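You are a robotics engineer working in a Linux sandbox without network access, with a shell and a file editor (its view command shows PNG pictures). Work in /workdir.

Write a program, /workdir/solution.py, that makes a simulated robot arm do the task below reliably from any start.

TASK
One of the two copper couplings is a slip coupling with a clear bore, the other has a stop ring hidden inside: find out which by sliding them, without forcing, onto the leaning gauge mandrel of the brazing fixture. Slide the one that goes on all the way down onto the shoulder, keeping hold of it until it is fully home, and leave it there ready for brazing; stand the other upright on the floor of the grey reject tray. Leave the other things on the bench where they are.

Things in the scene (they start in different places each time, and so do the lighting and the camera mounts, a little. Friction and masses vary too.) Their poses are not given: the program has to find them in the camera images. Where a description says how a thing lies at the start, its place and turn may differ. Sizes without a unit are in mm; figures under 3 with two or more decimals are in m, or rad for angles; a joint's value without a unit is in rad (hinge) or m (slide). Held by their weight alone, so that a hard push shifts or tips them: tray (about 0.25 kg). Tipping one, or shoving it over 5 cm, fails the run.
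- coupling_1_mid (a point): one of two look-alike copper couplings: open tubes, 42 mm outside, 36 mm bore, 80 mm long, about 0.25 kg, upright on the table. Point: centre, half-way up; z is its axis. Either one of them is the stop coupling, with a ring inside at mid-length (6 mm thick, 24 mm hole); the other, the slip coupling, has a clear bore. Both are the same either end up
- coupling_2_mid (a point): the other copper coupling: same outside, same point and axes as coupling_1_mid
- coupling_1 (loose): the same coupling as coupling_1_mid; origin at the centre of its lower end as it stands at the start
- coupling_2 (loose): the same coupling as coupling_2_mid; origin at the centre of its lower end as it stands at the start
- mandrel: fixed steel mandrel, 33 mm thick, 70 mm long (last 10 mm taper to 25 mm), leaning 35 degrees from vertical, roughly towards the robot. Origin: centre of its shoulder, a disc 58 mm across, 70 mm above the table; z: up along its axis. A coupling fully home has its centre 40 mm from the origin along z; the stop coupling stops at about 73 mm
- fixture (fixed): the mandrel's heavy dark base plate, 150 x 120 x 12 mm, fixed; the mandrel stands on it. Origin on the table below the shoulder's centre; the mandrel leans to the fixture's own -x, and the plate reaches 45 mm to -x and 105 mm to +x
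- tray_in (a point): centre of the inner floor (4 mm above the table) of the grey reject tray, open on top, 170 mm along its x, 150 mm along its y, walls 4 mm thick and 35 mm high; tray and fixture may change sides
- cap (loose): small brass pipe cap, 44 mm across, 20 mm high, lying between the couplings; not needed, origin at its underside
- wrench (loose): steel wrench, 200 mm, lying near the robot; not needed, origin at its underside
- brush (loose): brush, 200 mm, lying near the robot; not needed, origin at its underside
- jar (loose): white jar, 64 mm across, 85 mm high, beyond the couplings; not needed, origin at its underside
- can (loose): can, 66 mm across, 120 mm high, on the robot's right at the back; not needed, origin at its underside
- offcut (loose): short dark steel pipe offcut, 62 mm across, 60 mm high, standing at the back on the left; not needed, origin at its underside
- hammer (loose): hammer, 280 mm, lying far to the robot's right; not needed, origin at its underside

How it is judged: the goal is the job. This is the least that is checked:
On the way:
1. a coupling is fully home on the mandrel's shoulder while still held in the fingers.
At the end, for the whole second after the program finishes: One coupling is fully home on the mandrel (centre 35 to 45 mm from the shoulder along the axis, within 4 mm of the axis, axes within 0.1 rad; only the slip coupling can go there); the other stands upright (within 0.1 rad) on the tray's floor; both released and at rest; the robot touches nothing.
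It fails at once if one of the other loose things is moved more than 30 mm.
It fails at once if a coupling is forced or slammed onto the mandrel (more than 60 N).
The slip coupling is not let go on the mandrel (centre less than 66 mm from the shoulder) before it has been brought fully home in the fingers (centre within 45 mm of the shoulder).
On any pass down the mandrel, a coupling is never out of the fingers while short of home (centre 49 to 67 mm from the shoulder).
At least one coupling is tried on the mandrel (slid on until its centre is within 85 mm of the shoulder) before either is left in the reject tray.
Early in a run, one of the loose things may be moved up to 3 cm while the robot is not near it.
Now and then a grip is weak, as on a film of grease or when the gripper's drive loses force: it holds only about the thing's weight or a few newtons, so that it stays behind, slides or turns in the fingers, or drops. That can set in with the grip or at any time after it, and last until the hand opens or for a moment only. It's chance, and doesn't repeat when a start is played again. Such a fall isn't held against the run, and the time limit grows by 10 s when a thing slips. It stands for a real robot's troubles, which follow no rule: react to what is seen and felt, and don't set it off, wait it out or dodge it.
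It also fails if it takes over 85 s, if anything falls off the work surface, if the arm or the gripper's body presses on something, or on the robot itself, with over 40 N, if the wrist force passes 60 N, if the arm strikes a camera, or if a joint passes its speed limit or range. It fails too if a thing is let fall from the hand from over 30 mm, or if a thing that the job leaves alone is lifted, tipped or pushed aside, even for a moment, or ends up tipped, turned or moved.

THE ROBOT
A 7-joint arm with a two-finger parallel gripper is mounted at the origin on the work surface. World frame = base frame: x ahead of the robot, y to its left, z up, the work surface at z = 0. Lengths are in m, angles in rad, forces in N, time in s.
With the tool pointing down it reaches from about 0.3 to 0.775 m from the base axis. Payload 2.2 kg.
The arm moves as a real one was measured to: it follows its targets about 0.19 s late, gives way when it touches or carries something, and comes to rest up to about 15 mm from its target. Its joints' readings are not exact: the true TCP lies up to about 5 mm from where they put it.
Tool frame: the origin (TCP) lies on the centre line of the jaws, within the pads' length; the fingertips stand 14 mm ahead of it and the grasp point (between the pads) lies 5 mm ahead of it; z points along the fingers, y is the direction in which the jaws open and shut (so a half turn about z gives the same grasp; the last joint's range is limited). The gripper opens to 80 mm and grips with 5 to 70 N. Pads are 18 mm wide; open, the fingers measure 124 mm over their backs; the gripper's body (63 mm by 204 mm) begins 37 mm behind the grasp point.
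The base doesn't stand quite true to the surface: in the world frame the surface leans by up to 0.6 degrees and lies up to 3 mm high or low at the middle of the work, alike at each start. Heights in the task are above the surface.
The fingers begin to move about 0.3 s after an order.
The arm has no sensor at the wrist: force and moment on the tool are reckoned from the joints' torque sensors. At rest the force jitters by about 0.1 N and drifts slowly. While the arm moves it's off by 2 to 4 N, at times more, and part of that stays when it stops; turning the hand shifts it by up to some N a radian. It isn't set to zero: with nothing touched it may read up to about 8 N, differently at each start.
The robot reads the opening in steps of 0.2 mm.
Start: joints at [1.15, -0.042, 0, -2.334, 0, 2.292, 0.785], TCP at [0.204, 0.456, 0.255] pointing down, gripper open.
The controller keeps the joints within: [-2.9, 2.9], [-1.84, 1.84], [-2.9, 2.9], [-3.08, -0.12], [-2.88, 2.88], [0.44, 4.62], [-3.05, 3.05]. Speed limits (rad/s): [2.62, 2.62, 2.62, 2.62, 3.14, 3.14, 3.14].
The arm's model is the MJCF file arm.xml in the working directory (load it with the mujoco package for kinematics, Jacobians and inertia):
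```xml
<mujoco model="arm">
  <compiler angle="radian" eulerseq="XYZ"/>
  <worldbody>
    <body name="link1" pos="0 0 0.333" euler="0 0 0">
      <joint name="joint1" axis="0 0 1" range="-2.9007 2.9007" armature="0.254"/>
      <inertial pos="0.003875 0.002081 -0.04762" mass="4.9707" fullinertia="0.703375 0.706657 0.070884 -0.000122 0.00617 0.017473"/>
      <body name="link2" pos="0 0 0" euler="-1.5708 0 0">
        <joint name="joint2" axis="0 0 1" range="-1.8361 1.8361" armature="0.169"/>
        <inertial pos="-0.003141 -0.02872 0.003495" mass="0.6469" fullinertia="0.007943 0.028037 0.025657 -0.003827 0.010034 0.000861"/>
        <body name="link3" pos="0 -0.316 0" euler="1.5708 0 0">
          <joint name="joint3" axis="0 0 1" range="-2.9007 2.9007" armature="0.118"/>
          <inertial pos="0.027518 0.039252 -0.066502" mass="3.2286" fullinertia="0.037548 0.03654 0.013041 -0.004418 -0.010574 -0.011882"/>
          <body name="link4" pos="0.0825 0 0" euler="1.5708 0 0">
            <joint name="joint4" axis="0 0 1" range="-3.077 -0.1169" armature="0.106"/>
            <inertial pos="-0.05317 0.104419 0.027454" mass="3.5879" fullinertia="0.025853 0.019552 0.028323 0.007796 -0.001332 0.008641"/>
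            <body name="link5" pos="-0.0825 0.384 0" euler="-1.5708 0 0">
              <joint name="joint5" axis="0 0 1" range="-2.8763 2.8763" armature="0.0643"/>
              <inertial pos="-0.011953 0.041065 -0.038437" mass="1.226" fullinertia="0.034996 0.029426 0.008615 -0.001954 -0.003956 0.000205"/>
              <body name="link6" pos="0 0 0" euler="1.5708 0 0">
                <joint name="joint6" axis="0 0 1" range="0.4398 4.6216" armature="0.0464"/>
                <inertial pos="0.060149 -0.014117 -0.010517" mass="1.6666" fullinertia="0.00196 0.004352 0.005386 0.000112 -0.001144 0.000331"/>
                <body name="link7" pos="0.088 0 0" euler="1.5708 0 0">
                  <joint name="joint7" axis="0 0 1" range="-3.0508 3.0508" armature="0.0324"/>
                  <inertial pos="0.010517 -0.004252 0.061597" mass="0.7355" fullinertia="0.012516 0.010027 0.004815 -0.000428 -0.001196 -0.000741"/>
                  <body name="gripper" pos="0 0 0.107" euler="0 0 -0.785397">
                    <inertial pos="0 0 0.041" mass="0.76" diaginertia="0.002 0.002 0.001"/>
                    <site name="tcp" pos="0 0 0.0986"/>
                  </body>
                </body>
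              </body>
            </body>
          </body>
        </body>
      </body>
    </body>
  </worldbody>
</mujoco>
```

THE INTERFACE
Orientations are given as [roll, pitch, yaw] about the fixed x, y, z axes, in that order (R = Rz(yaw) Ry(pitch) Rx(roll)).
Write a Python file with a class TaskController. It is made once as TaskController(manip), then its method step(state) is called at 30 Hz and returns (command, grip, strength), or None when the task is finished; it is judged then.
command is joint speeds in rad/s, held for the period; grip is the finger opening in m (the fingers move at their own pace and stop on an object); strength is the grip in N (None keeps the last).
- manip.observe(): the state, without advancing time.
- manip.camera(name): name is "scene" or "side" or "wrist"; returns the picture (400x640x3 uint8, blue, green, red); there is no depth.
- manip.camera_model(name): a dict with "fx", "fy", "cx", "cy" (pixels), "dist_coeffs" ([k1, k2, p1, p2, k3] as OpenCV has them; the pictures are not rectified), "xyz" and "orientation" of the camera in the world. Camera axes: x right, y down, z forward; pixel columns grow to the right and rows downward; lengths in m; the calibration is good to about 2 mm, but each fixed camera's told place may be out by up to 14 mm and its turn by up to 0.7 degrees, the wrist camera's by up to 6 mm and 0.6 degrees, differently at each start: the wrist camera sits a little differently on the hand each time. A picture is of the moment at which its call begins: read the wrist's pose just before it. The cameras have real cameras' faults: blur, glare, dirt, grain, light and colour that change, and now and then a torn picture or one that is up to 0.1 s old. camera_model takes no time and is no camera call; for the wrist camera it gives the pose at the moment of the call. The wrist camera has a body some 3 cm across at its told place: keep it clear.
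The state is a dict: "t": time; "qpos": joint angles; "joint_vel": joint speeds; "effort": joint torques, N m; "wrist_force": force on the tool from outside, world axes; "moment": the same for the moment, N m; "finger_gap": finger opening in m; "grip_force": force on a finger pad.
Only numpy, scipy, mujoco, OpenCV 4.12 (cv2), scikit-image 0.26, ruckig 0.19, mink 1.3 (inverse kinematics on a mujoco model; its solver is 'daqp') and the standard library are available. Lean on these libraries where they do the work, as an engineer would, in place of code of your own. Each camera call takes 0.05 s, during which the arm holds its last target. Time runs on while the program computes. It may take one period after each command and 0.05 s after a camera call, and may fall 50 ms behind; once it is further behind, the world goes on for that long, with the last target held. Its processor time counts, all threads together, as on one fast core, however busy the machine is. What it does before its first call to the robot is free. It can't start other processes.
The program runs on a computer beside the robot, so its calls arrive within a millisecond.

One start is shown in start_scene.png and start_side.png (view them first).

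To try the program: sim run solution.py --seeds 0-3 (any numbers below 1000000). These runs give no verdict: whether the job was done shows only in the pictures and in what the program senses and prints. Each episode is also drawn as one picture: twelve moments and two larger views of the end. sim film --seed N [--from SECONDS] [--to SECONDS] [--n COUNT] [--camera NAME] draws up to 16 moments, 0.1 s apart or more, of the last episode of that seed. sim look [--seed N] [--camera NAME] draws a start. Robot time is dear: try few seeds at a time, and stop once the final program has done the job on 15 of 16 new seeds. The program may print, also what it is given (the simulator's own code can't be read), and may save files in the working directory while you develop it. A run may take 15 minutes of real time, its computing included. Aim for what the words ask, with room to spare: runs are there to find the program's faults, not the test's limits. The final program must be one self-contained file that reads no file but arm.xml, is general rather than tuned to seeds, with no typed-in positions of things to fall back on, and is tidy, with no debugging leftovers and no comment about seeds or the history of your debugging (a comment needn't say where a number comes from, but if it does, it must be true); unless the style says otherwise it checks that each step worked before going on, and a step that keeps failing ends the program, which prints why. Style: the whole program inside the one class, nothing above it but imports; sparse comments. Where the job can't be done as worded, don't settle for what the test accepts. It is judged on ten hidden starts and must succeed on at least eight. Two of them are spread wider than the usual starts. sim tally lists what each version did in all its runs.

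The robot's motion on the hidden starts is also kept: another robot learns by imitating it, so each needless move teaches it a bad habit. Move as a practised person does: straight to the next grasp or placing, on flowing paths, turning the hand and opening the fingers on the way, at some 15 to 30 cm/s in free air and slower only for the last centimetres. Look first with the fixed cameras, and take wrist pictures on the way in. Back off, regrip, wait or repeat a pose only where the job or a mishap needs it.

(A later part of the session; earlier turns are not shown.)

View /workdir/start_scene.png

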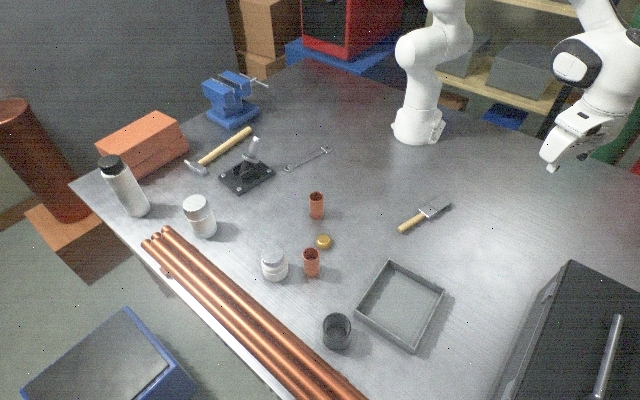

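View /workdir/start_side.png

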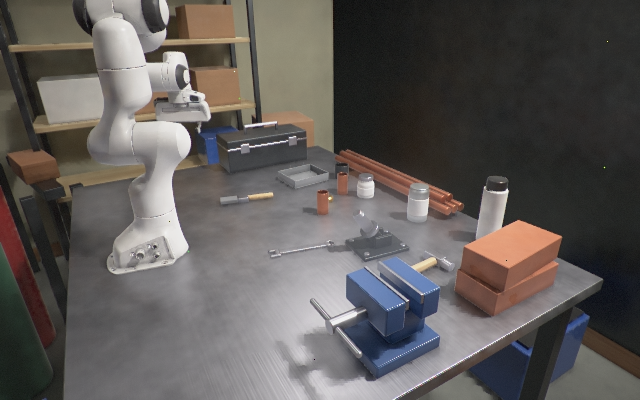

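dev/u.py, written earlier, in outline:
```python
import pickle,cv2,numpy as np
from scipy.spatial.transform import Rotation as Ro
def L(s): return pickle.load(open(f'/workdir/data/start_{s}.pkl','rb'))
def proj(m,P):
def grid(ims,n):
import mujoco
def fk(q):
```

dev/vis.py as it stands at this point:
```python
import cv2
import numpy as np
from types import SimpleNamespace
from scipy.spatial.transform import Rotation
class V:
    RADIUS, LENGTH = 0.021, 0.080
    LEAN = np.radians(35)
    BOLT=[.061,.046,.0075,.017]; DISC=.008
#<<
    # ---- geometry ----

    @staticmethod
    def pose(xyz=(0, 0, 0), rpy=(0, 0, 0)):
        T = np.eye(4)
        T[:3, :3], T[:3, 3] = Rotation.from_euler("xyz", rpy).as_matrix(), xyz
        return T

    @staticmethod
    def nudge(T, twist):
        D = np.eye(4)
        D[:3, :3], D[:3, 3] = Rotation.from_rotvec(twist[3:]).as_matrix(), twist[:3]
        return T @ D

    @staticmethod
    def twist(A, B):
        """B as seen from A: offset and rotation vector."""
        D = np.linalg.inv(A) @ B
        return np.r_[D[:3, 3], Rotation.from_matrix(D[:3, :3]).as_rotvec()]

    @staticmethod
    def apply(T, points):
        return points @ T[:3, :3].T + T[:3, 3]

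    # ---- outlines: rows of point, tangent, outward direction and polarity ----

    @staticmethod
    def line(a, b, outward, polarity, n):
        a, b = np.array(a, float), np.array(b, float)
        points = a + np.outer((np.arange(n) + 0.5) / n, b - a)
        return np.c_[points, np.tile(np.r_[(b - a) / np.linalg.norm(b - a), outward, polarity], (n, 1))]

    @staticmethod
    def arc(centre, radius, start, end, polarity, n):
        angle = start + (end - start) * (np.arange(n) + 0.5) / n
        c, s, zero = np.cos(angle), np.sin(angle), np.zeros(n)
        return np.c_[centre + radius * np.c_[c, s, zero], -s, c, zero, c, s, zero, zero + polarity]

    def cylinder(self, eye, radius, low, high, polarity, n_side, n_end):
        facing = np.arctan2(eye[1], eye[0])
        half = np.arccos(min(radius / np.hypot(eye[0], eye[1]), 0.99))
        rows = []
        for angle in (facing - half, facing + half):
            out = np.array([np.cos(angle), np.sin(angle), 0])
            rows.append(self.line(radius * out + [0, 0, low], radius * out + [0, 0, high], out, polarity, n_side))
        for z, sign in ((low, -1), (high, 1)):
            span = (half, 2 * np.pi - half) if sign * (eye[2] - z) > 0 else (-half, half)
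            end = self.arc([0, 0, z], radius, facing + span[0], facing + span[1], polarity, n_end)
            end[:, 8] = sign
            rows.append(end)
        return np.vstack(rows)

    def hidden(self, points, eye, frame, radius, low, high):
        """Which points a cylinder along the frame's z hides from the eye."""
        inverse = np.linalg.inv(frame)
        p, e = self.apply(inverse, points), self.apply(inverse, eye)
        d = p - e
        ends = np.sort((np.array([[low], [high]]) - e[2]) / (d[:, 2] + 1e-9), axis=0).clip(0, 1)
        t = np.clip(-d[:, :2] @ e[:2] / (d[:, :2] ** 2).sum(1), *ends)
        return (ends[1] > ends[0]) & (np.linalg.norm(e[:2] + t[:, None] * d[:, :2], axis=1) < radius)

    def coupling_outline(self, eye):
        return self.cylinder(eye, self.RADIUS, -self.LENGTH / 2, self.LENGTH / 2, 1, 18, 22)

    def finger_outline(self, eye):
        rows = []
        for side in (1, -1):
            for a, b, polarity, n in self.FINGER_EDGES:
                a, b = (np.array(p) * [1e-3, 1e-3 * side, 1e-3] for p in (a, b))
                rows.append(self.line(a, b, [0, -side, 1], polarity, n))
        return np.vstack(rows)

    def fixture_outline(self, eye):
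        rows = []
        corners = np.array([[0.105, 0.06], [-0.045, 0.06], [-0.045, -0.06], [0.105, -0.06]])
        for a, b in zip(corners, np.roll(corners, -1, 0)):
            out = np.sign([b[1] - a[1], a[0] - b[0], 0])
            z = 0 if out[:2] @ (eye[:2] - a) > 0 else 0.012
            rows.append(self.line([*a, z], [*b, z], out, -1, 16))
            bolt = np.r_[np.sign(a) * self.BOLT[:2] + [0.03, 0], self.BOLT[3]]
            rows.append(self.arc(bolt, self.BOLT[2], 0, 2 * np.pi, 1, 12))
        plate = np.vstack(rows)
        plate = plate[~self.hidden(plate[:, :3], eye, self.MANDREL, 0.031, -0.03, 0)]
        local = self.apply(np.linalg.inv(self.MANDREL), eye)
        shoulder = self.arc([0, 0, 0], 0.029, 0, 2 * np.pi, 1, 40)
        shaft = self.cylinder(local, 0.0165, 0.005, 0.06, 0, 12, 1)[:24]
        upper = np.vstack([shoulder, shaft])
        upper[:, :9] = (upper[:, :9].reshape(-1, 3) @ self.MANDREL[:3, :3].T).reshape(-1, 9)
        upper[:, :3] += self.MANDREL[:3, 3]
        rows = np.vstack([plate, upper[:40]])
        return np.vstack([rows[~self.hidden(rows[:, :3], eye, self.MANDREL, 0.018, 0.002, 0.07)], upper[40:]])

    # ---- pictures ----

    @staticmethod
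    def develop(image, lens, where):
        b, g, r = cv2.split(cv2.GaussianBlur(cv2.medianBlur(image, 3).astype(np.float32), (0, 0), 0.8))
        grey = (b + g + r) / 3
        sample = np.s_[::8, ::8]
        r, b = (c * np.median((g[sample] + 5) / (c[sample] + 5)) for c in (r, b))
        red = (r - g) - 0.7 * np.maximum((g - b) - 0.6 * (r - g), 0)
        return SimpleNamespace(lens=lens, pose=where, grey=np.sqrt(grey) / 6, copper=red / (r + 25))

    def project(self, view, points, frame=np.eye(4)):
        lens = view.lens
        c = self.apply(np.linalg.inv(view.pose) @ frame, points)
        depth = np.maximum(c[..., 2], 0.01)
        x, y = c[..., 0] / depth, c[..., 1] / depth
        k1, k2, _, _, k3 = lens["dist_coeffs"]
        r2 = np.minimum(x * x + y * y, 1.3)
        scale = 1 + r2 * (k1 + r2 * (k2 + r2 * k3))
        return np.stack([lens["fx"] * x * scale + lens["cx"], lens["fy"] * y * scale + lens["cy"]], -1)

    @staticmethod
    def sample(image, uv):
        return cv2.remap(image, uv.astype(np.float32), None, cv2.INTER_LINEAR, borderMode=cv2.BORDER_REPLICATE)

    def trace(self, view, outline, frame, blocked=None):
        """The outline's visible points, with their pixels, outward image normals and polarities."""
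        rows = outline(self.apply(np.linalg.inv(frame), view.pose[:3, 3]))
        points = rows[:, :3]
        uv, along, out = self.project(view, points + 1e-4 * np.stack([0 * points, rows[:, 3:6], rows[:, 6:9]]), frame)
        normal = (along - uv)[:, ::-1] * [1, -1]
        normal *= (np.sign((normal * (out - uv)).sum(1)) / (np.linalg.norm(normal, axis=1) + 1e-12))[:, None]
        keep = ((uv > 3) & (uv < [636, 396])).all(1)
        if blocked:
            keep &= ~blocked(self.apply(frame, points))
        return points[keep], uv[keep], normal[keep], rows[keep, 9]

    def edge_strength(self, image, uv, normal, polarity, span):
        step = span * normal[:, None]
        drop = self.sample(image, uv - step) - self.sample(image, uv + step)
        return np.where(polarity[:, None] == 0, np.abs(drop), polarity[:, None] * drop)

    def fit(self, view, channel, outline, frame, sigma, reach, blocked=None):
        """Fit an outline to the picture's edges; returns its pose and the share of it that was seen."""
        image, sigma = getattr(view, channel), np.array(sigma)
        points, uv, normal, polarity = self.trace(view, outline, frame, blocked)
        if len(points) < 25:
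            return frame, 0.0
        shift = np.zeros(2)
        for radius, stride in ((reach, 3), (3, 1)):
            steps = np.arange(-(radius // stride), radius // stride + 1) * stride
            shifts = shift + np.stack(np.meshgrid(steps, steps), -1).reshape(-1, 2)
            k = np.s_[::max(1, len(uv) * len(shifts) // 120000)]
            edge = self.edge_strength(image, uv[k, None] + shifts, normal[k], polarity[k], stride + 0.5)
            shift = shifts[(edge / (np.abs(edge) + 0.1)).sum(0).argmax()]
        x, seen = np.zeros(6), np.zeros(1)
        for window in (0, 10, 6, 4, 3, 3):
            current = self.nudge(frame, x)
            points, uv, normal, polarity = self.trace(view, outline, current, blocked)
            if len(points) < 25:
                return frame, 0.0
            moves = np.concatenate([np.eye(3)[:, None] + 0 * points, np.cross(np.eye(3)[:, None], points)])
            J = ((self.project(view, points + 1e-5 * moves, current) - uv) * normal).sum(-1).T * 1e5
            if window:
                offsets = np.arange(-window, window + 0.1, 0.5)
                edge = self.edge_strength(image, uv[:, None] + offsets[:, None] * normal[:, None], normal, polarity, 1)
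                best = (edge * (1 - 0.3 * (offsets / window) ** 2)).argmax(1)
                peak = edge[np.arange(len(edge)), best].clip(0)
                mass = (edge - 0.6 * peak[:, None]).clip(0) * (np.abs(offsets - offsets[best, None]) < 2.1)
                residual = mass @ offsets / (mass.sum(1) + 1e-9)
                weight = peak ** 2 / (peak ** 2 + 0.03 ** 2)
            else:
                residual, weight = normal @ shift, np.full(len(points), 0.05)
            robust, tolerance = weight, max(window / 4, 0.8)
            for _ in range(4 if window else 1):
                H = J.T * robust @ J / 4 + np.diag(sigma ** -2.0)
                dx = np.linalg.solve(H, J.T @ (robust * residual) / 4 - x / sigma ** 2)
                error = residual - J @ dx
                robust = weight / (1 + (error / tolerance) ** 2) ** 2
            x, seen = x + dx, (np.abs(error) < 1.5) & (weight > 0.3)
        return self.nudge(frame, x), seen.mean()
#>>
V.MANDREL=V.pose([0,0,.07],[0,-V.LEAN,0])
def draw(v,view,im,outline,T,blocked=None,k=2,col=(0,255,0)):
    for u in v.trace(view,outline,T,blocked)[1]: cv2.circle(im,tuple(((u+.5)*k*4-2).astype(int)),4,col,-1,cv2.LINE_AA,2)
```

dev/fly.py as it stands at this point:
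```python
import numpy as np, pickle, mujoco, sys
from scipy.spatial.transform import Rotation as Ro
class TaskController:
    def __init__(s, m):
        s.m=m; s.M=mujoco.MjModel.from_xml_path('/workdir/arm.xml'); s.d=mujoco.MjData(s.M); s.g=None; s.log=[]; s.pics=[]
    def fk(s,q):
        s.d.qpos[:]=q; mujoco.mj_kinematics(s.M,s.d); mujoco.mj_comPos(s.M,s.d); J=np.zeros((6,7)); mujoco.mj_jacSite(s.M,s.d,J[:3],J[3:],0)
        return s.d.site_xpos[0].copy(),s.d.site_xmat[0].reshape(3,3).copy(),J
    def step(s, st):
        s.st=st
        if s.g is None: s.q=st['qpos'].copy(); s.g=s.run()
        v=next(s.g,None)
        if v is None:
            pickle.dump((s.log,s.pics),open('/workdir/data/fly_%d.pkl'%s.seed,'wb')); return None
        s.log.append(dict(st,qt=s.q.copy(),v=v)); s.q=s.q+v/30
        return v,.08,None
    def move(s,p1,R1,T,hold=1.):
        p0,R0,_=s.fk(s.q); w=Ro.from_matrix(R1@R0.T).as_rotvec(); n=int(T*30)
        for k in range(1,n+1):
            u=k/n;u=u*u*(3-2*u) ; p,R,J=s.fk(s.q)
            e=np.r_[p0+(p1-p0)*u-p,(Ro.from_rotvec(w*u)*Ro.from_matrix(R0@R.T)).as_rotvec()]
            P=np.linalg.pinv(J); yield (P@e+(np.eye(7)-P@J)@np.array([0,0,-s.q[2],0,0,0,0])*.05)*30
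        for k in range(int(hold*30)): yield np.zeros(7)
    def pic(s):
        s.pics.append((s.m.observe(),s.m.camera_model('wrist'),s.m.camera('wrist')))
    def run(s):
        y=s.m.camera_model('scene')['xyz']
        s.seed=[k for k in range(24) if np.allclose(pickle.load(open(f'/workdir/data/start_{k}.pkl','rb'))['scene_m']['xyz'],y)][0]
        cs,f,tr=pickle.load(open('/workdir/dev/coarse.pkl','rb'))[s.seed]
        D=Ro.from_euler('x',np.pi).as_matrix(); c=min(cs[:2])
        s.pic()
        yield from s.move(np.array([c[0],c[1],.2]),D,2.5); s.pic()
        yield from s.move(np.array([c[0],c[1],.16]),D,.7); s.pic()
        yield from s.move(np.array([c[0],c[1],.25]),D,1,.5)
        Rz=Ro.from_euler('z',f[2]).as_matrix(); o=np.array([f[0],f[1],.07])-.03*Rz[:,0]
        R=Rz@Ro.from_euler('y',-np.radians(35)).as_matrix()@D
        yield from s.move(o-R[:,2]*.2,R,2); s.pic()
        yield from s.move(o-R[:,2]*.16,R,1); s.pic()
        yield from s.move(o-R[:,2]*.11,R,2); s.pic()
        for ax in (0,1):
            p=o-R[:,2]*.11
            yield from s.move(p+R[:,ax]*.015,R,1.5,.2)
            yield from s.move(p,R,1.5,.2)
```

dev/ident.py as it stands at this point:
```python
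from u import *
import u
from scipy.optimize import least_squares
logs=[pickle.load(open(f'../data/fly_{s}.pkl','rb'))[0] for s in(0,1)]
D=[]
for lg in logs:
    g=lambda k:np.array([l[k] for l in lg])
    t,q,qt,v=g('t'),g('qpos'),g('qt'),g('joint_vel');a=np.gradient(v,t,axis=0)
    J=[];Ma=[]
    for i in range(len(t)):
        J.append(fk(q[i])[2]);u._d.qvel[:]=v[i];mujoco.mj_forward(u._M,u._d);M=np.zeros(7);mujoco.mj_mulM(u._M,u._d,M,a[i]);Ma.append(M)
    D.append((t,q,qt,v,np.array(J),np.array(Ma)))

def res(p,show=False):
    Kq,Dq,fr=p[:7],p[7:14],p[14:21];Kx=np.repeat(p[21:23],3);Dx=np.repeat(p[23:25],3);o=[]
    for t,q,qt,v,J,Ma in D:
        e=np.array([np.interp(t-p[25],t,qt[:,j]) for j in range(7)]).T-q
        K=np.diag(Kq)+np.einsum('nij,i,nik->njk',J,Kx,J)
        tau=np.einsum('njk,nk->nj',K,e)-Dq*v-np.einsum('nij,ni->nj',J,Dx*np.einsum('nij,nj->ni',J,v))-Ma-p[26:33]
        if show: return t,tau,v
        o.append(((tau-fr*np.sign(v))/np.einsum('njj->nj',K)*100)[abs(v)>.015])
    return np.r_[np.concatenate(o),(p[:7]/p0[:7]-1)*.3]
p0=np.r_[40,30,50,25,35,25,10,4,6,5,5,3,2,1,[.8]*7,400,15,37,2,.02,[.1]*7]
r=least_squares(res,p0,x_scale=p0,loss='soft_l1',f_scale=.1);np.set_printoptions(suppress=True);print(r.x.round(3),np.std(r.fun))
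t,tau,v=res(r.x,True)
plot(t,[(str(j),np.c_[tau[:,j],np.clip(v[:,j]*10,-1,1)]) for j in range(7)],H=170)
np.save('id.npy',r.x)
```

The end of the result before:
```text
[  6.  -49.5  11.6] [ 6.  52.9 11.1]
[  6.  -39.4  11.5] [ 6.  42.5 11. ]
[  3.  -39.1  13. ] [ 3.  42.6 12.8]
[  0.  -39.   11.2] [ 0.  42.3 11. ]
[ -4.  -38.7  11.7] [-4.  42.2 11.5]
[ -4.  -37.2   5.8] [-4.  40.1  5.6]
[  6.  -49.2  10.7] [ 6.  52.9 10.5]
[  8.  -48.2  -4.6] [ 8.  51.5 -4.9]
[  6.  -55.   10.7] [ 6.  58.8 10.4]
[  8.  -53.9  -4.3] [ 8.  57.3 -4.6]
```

```bash
cd /workdir/dev; python - <<'E'
t=open('vis.py').read()
t=t.replace("#<<","""    FINGER_EDGES = (((6, 41, 11.3), (6, 56, 11.2), -1, 14), ((3, 40.9, 12.9), (0, 40.7, 11.1), -1, 6),
                    ((-4, 40.5, 11.6), (-4, 38.7, 5.7), -1, 8), ((6, 51, 10.6), (8, 49.9, -4.7), 1, 14),
                    ((6, 56.9, 10.5), (8, 55.6, -4.4), 0, 10))
#<<""").replace("self.line(a, b, [0, -side, 1], polarity, n)","self.line(a, b, [0, -side, 0.3], polarity, n)")
t=t.replace("((6, 41, 11.3), (6, 56, 11.2), -1, 14)","((6, 41, 11.3), (6, 51, 11.3), -1, 16)")
open('vis.py','w').write(t)
E
cat > t2.py <<'E'
from u import *
from vis import *
import time
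np.set_printoptions(suppress=True,precision=1,linewidth=160)
v=V();o=[]
def hand(q):
    p,R,_=fk(q);H=np.eye(4);H[:3,:3]=R;H[:3,3]=p;return H
cal={}
for s in range(24):
    d=L(s);m=d['wrist_m'];C=np.linalg.inv(hand(d['st']['qpos']))@v.pose(m['xyz'],m['orientation']);r=[]
    for im in d['wrist']:
        t=time.process_time();vw=v.develop(im,m,C);T,q=v.fit(vw,'grey',v.finger_outline,np.eye(4),[.004]*3+[.004]*3,39);r+=[v.twist(np.eye(4),T)*1e3,round(q,2)]
    print(s,*r,round(time.process_time()-t,3));cal[s]=np.linalg.inv(T)@C
    im=cv2.resize(im,None,fx=1.5,fy=1.5);draw(v,vw,im,v.finger_outline,T,k=1.5);o.append(im[440:,150:900])
cv2.imwrite('b.png',grid(o,3));o=[]
co=pickle.load(open('coarse.pkl','rb'))
for s in(0,1):
    cs,f,tr=co[s];c=min(cs[:2])
    for i,(st,m,im) in enumerate(pickle.load(open(f'../data/fly_{s}.pkl','rb'))[1]):
        if i==0: continue
        t=time.process_time();vw=v.develop(im,m,hand(st['qpos'])@cal[s])
        if i<3: ol=v.coupling_outline;T,q=v.fit(vw,'copper',ol,v.pose([c[0],c[1],.04]),[.03,.03,.005,.005,.005,1e-4],90)
        else: ol=v.fixture_outline;T,q=v.fit(vw,'grey',ol,v.pose([f[0],f[1],0],[0,0,f[2]])@v.pose([-.03,0,0]),[.02,.02,.006,.008,.008,.06],45)
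        print(s,i,v.twist(np.eye(4),T)*1e3,q,time.process_time()-t)
        im=cv2.resize(im,None,fx=2,fy=2);draw(v,vw,im,ol,T);o.append(im[100:750,420:900])
cv2.imwrite('a.png',grid(o,5))
E
OMP_NUM_THREADS=1 python t2.py
```

View /workdir/dev/a.png

View /workdir/dev/b.png

```text
0 [-2.3  4.2 -0.6  2.6 -0.  -3.4] 0.84 [-2.3  4.1 -0.6  2.6 -0.  -3.4] 0.85 0.012
1 [-1.9 -2.   0.7  1.2  0.  -1.2] 0.99 [-1.9 -2.   0.7  1.1  0.  -1.1] 0.98 0.012
2 [-4.   2.7  2.2 -3.2 -0.   3.2] 0.97 [-4.   2.7  2.2 -3.1 -0.   3.2] 0.97 0.011
3 [ 1.5  2.5 -0.5 -1.1 -0.1  1.3] 0.81 [ 1.5  2.5 -0.5 -1.1 -0.   1.3] 0.81 0.013
4 [ 5.1 -0.7  1.7  0.3  0.1 -0.3] 0.69 [ 5.1 -0.7  1.7  0.8  0.1 -1. ] 0.67 0.012
5 [ 4.5  3.2  4.6  0.1  0.1 -0.3] 0.78 [ 4.5  3.1  4.5  0.1  0.1 -0.4] 0.78 0.012
6 [ 1.2  4.1 -3.  -0.5 -0.   0.2] 0.92 [ 1.1  4.1 -3.  -0.2 -0.1 -0. ] 0.93 0.014
7 [ 0.8  0.4  0.7 -0.3 -0.2  0.6] 0.83 [ 0.8  0.4  0.7 -0.3 -0.1  0.5] 0.81 0.011
8 [-0.9 -0.4  0.5 -3.4  0.   3.4] 1.0 [-0.9 -0.4  0.5 -3.4  0.   3.4] 1.0 0.012
9 [ 0.6  4.4  0.3 -1.7 -0.   1.3] 0.94 [ 0.6  4.4  0.3 -1.8 -0.1  1.5] 0.94 0.012
10 [ 0.9 -4.3 -0.9  0.9  0.1 -1. ] 0.7 [ 0.9 -4.4 -0.9  0.6  0.1 -0.8] 0.68 0.011
11 [-4.5  3.4  3.1 -0.9 -0.   0.4] 0.91 [-4.5  3.4  3.  -1.  -0.   0.5] 0.9 0.011
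12 [ 2.8  1.5 -1.7 -0.7 -0.   1.1] 0.81 [ 2.8  1.6 -1.6 -0.6 -0.1  1.1] 0.84 0.012
13 [ 0.6  4.9 -0.8 -2.  -0.   1.9] 0.87 [ 0.6  4.9 -0.8 -2.1 -0.   2. ] 0.87 0.012
14 [-2.2  3.6  0.7 -0.1  0.  -0.3] 0.85 [-2.2  3.6  0.6 -0.5  0.1  0.3] 0.86 0.013
15 [ 1.8 -3.3 -1.5  1.2 -0.1 -1.2] 0.92 [ 1.8 -3.3 -1.4  1.  -0.1 -1.2] 0.9 0.012
16 [-2.1  0.8 -2.  -3.1 -0.1  3.8] 0.91 [-2.2  0.8 -1.9 -2.7 -0.1  3.5] 0.94 0.011
17 [ 4.7  0.6 -2.2 -1.1 -0.   1. ] 0.76 [ 4.6  0.6 -2.2 -1.  -0.   0.9] 0.78 0.013
18 [-2.5  2.9 -2.6 -2.7  0.   2.5] 0.97 [-2.5  2.9 -2.6 -2.6 -0.   2.3] 0.95 0.012
19 [-1.3 -1.5  1.5 -1.1 -0.   1.7] 0.81 [-1.3 -1.5  1.3 -0.5 -0.   0.8] 0.85 0.012
20 [ 1.1  2.4 -0.3  0.8 -0.1 -1.3] 0.94 [ 1.1  2.4 -0.2  0.7 -0.  -1.2] 0.95 0.012
21 [ 2.6  2.1  0.8 -1.   0.   1.2] 0.91 [ 2.5  2.1  0.9 -1.   0.   1.2] 0.9 0.013
22 [-1.9  2.9  3.6  0.3 -0.1 -0.3] 0.86 [-1.9  2.9  3.5  0.3 -0.  -0.3] 0.86 0.013
23 [-0.3  2.3 -3.4 -0.3 -0.   0.2] 0.94 [-0.3  2.3 -3.4 -0.2 -0.   0. ] 0.94 0.012
0 1 [438.5 -47.9  36.9  -0.5   0.9  -0. ] 0.9 0.017216216000000006
0 2 [438.2 -47.1  37.   -1.    0.4   0. ] 0.95 0.01552604599999996
0 3 [ 535.6  146.1   -0.8  -12.1    3.2 -357.7] 0.8658536585365854 0.021857499000000002
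0 4 [ 535.9  146.2   -0.2  -12.8    3.4 -356.8] 0.8148148148148148 0.02182415999999998
0 5 [ 535.4  146.2   -0.1  -12.8    3.  -357.4] 0.7243589743589743 0.022044147999999986
1 1 [498.4  98.7  38.   -1.3   0.2  -0. ] 0.85 0.01707807699999986
1 2 [497.9  99.5  38.   -2.   -0.1   0. ] 0.95 0.01601241600000014
1 3 [ 578.3 -341.1   -1.8   -8.7    1.2  189.2] 0.76875 0.020585469000000023
1 4 [ 580.1 -340.2   -1.6   -3.9    0.9  222.5] 0.6305732484076433 0.02040657900000009
1 5 [ 584.  -338.3   -2.7   -1.     3.1  285.6] 0.35668789808917195 0.019813658000000123
```

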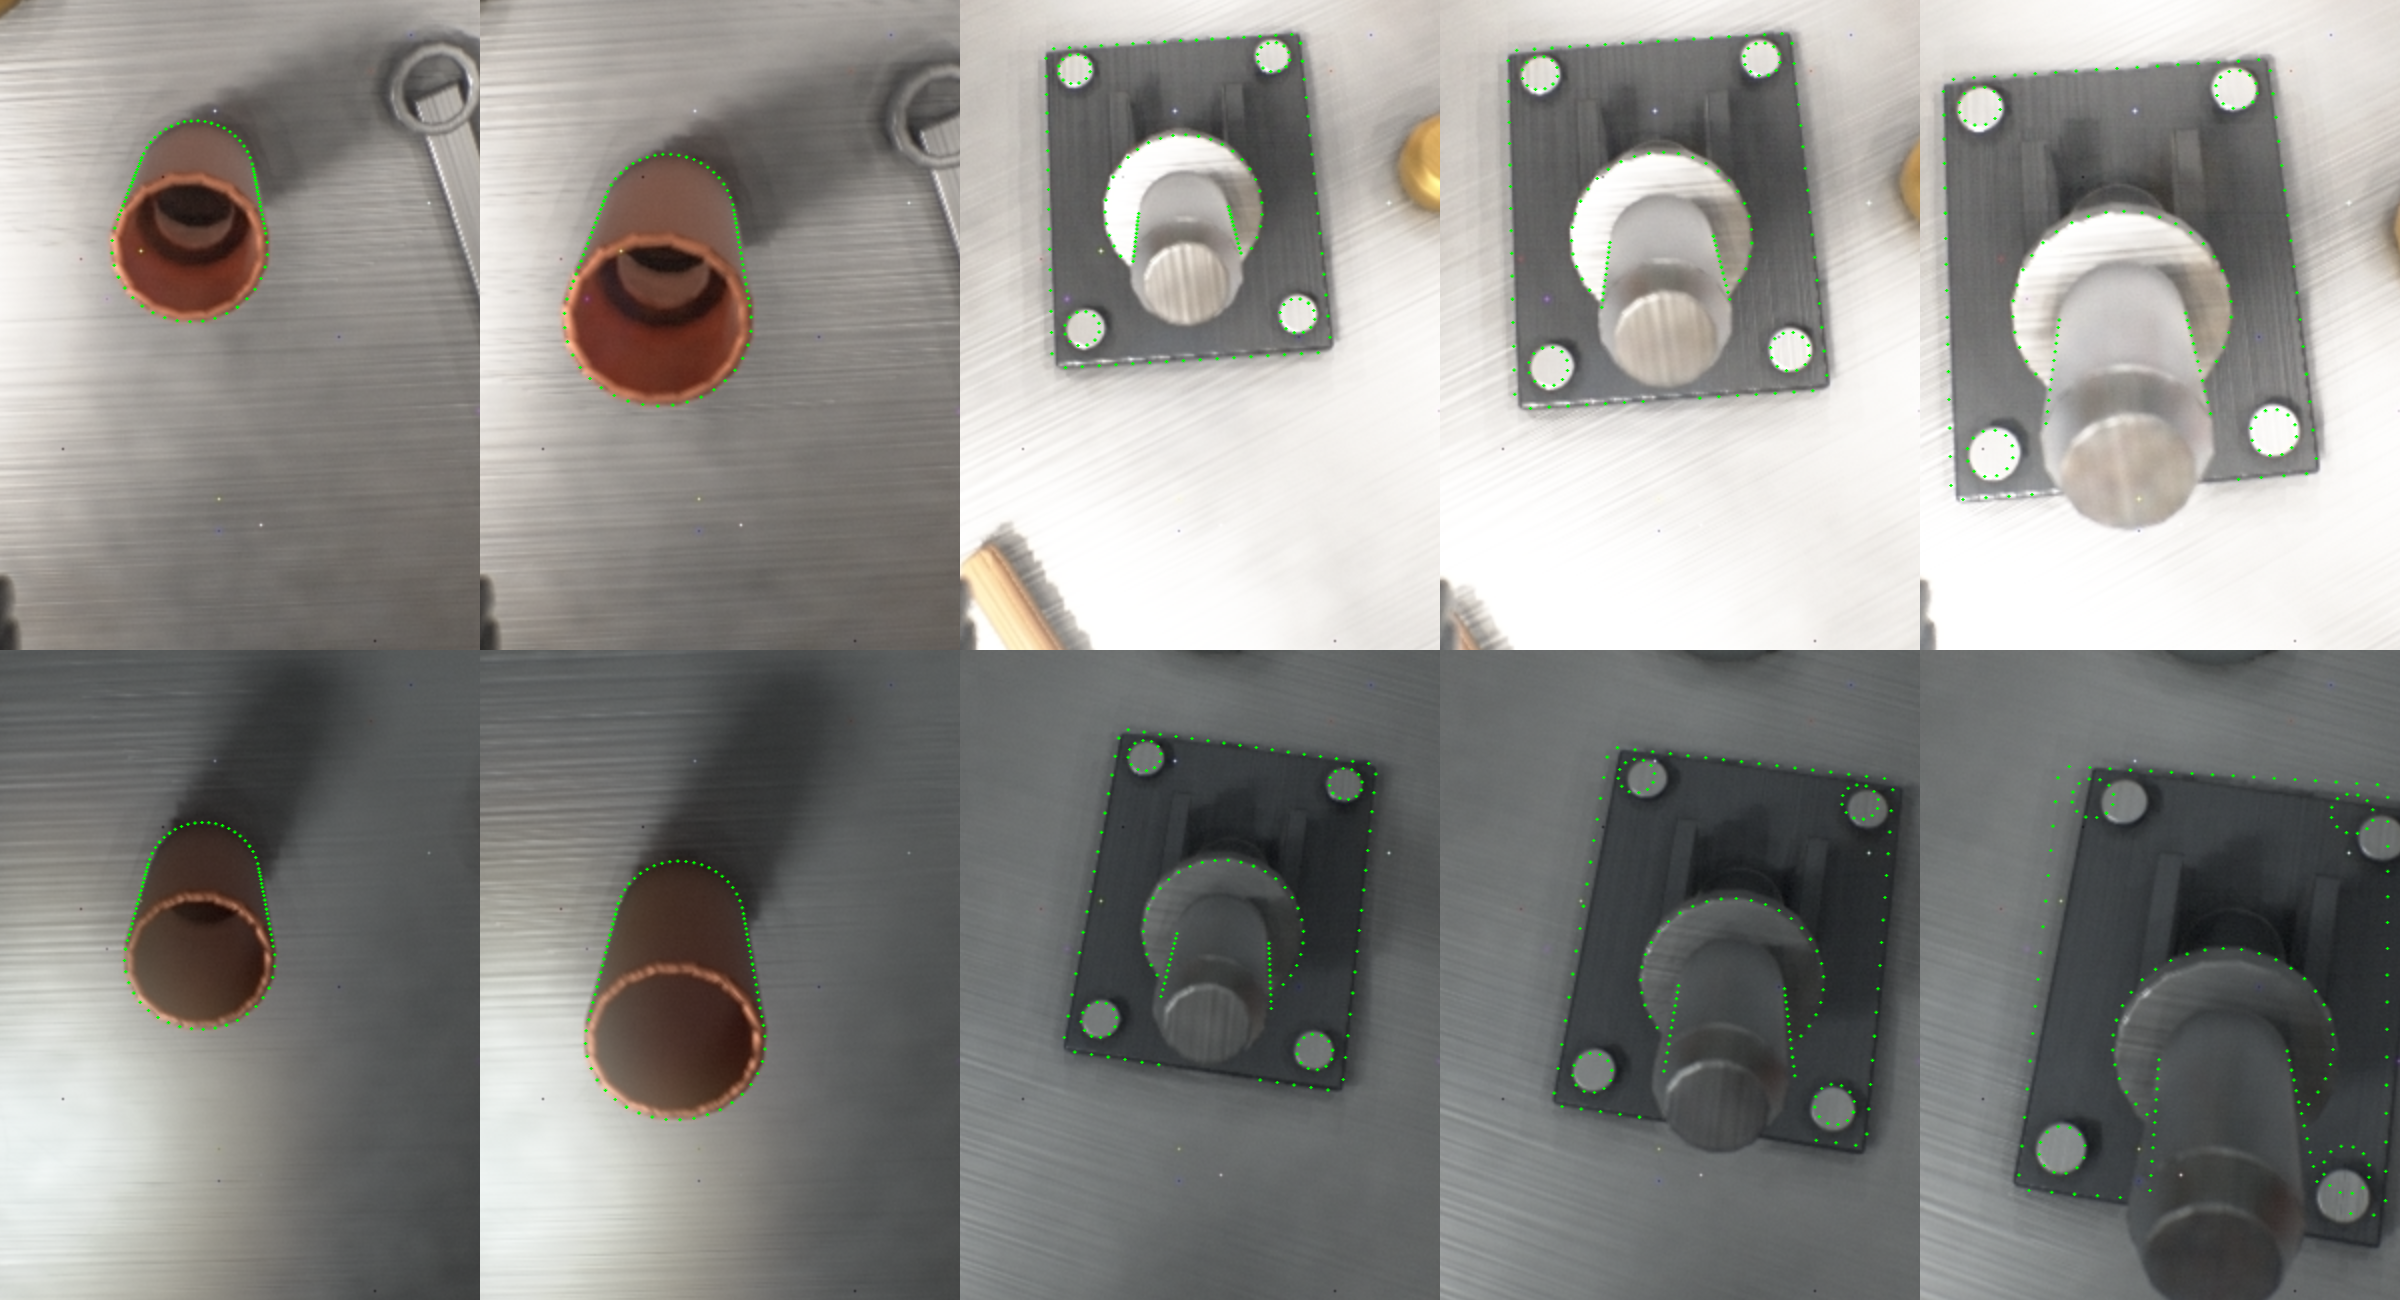

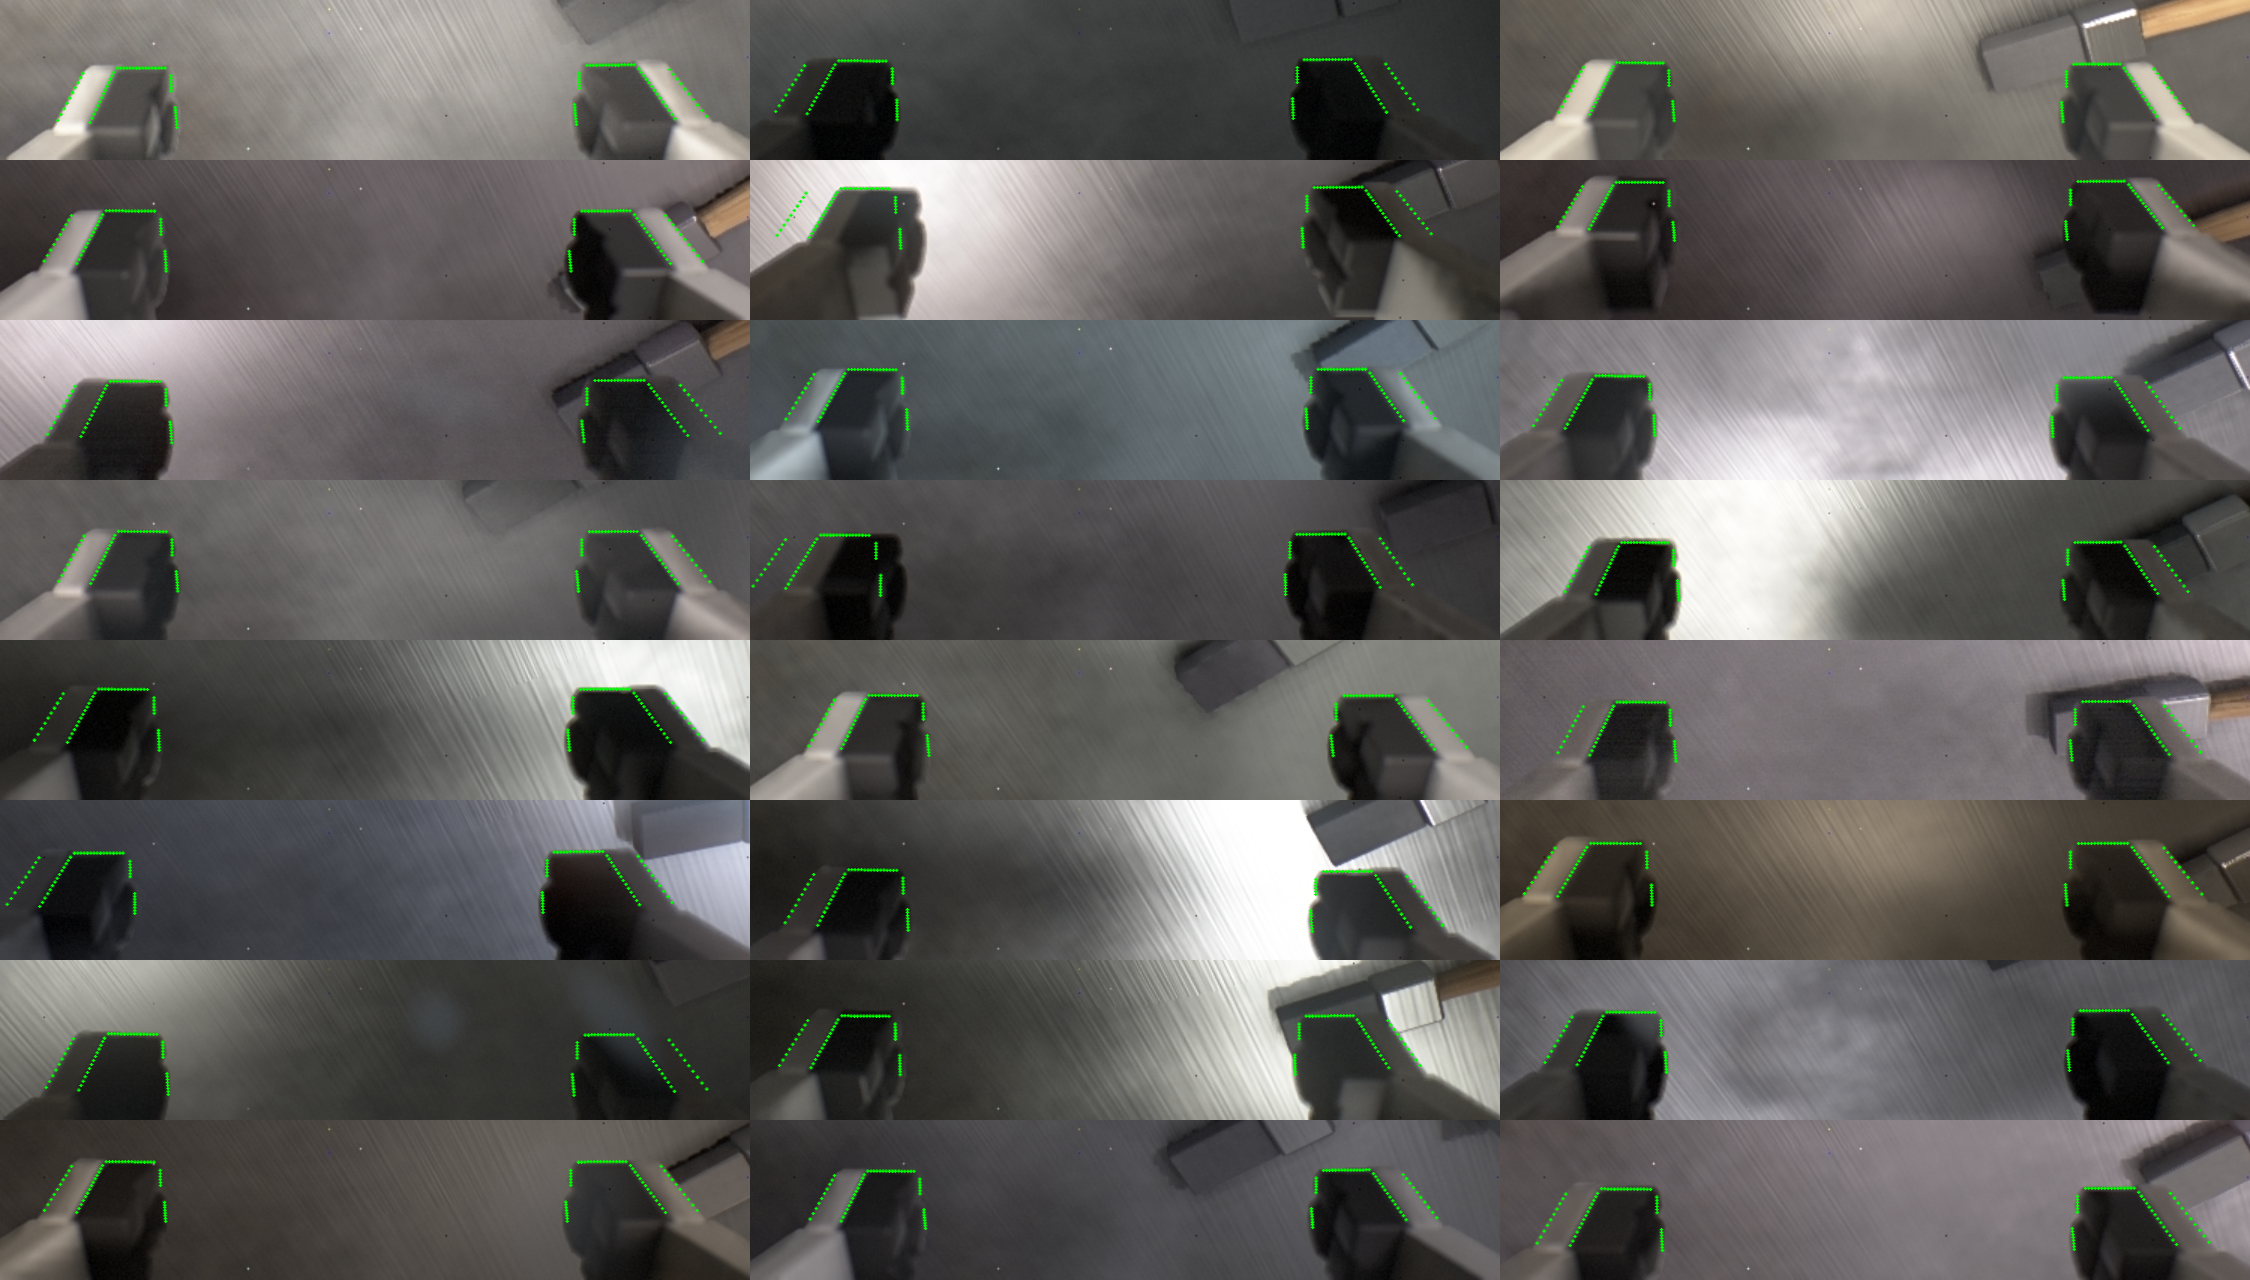

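```bash
cd /workdir/dev; python - <<'E'
t=open('vis.py').read()
a=t.index("    def fit(");b=t.index("        x, seen = np.zeros(6)")
t=t[:a]+'''    def slide(self, view, image, outline, frame, reach, blocked):
        """Best score and image shift of an outline, searched over the given reach in pixels."""
        _, uv, normal, polarity = self.trace(view, outline, frame, blocked)
        score, shift = -1.0, np.zeros(2)
        for radius, stride in ((reach, 3), (3, 1)) if len(uv) >= 25 else ():
            steps = np.arange(-(radius // stride), radius // stride + 1) * stride
            shifts = shift + np.stack(np.meshgrid(steps, steps), -1).reshape(-1, 2)
            k = np.s_[::max(1, len(uv) * len(shifts) // 60000)]
            edge = self.edge_strength(image, uv[k, None] + shifts, normal[k], polarity[k], stride + 0.5)
            scores = (edge / (np.abs(edge) + 0.1)).mean(0)
            score, shift = scores.max(), shifts[scores.argmax()]
        return score, shift

    def fit(self, view, channel, outline, frame, sigma, reach, starts=((0,) * 6,), blocked=None):
        """Fit an outline to the picture's edges; returns its pose and the share of it that was seen."""
        image, sigma = getattr(view, channel), np.array(sigma)
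        slides = [self.slide(view, image, outline, self.nudge(frame, x), reach, blocked) for x in starts]
        best = np.argmax([score for score, _ in slides])
        x, shift = np.array(starts[best], float), slides[best][1]
'''+t[t.index("        for window in (0"):]
t=t.replace("residual, weight = normal @ shift, np.full(len(points), 0.05)","residual, weight = normal @ shift, np.ones(len(points))")
t=t.replace("shoulder = self.arc([0, 0, 0], 0.029, 0, 2 * np.pi, 1, 40)","shoulder = self.cylinder(local, 0.029, -self.DISC, 0, 1, 1, 19)")
open('vis.py','w').write(t)
t=open('t2.py').read()
t=t.replace("[.004]*3+[.004]*3,39)","[.004]*3+[.004]*3,36,np.outer([-.006,-.003,0,.003,.006],[-.38,0,.92,0,0,0]))").replace(".06],45)",".06],45,np.outer([-.16,-.08,0,.08,.16],[0,0,0,0,0,1]))")
t=t.replace("        im=cv2.resize(im,None,fx=2","        if i>2: FX.append((vw,T))\n        im=cv2.resize(im,None,fx=2").replace("cal={}","cal={};FX=[]")
t+='''
def sc():
    tot=0
    for vw,T in FX:
        T,q=v.fit(vw,'grey',v.fixture_outline,T,[.02,.02,.006,.008,.008,.06],3)
        _,uv,n,p=v.trace(vw,v.fixture_outline,T);e=v.edge_strength(vw.grey,uv[:,None],n,p,1);tot+=(e/(abs(e)+.2)).mean()
    return tot
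from scipy.optimize import minimize
def f(x): v.BOLT=x[:4]*1e-3;v.DISC=x[4]*1e-3;return -sc()
x0=np.array([61,46,7.5,17,9.]);r=minimize(f,x0,method='Nelder-Mead',options=dict(initial_simplex=np.vstack([x0,x0+np.eye(5)]),maxfev=200));print(r.x.round(2).tolist(),r.fun,f(x0))
'''
open('t2.py','w').write(t)
E
OMP_NUM_THREADS=1 python t2.py
```

```text
0 [-2.3  4.1 -0.6  2.6 -0.  -3.4] 0.84 [-2.3  4.1 -0.6  2.6 -0.  -3.4] 0.85 0.023
1 [-1.9 -2.   0.8  1.2  0.  -1.3] 0.99 [-1.9 -2.   0.7  1.1  0.  -1.1] 0.98 0.022
2 [-4.   2.7  2.2 -3.2 -0.   3.2] 0.97 [-4.   2.7  2.2 -3.1 -0.   3.2] 0.97 0.022
3 [ 1.5  2.5 -0.5 -1.1 -0.1  1.3] 0.81 [ 1.5  2.5 -0.6 -1.1 -0.   1.4] 0.81 0.021
4 [ 1.2  2.3  6.8  1.   0.1 -1.8] 0.92 [ 1.2  2.3  6.8  1.1  0.1 -1.9] 0.92 0.02
5 [ 4.5  3.2  4.6  0.   0.1 -0.3] 0.78 [ 4.5  3.1  4.5  0.1  0.1 -0.4] 0.78 0.02
6 [ 1.2  4.1 -3.  -0.5 -0.   0.2] 0.92 [ 1.1  4.1 -2.9 -0.2 -0.1 -0.1] 0.94 0.022
7 [ 0.8  0.4  0.7 -0.3 -0.2  0.5] 0.83 [ 0.8  0.4  0.7 -0.3 -0.1  0.5] 0.81 0.02
8 [-0.9 -0.4  0.5 -3.4  0.   3.4] 1.0 [-0.9 -0.4  0.5 -3.4  0.   3.4] 1.0 0.021
9 [ 0.6  4.4  0.3 -1.7 -0.   1.3] 0.94 [ 0.6  4.4  0.3 -1.8 -0.1  1.5] 0.94 0.021
10 [-3.6 -1.7  4.6  2.   0.  -2.4] 0.93 [-3.6 -1.7  4.6  1.9 -0.  -2.3] 0.93 0.022
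11 [-4.5  3.4  3.1 -0.9 -0.   0.4] 0.91 [-4.5  3.4  3.  -1.  -0.   0.5] 0.9 0.021
12 [ 2.8  1.5 -1.7 -0.6 -0.   1. ] 0.81 [ 2.8  1.6 -1.6 -0.6 -0.1  1.1] 0.84 0.022
13 [ 0.6  4.9 -0.8 -2.  -0.   2. ] 0.87 [ 0.6  4.9 -0.8 -2.1 -0.   2. ] 0.87 0.022
14 [-2.2  3.6  0.7 -0.1  0.  -0.2] 0.85 [-2.2  3.6  0.6 -0.5  0.1  0.3] 0.86 0.021
15 [ 1.8 -3.3 -1.5  1.2 -0.1 -1.2] 0.92 [ 1.8 -3.3 -1.4  1.  -0.1 -1.1] 0.9 0.022
16 [-2.2  0.8 -2.  -3.1 -0.1  3.8] 0.91 [-2.2  0.8 -1.9 -2.7 -0.1  3.5] 0.94 0.022
17 [ 4.7  0.6 -2.2 -1.1 -0.   0.9] 0.77 [ 4.6  0.6 -2.2 -1.  -0.   0.9] 0.79 0.022
18 [-2.5  2.9 -2.6 -2.7  0.   2.5] 0.97 [-2.5  2.9 -2.6 -2.5 -0.   2.3] 0.95 0.021
19 [-1.3 -1.5  1.5 -1.1 -0.   1.7] 0.81 [-1.3 -1.5  1.3 -0.5 -0.   0.9] 0.85 0.024
20 [ 1.1  2.4 -0.3  0.8 -0.1 -1.3] 0.94 [ 1.1  2.4 -0.2  0.7 -0.  -1.2] 0.96 0.023
21 [ 2.6  2.1  0.8 -1.   0.   1.2] 0.91 [ 2.5  2.1  0.9 -1.   0.   1.1] 0.9 0.025
22 [-1.9  2.9  3.5  0.3 -0.1 -0.3] 0.86 [-1.9  2.9  3.5  0.3 -0.  -0.3] 0.86 0.023
23 [-0.3  2.3 -3.4 -0.3 -0.   0.2] 0.94 [-0.3  2.3 -3.5 -0.2 -0.   0. ] 0.93 0.024
0 1 [438.5 -47.9  36.8  -0.5   0.9  -0. ] 0.9 0.010077823000000041
0 2 [438.2 -47.1  37.   -1.1   0.4   0. ] 0.95 0.009761254000000052
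0 3 [ 535.6  146.1   -1.3  -12.5    0.7 -356.6] 0.8682634730538922 0.029417282000000045
0 4 [ 535.9  146.2   -0.6  -13.     1.8 -355.8] 0.793939393939394 0.02982274100000004
0 5 [ 535.4  146.2   -0.3  -12.4    2.4 -357.7] 0.7484276729559748 0.028754511000000038
1 1 [498.4  98.7  38.   -1.3   0.2  -0. ] 0.85 0.009499484000000002
1 2 [497.9  99.5  38.   -2.   -0.1   0. ] 0.95 0.00944740300000002
1 3 [ 578.1 -341.2   -2.3   -6.6   -1.9  189.1] 0.808641975308642 0.03162535200000005
1 4 [ 579.4 -341.2   -1.8   -9.6   -3.1  187.8] 0.7875 0.029906341000000003
1 5 [ 580.5 -341.5   -0.6  -12.4   -1.5  189.6] 0.6981132075471698 0.02982050199999997
[60.31, 45.27, 8.17, 17.15, 9.87] -3.287896725947358 -3.0779054492042883
```

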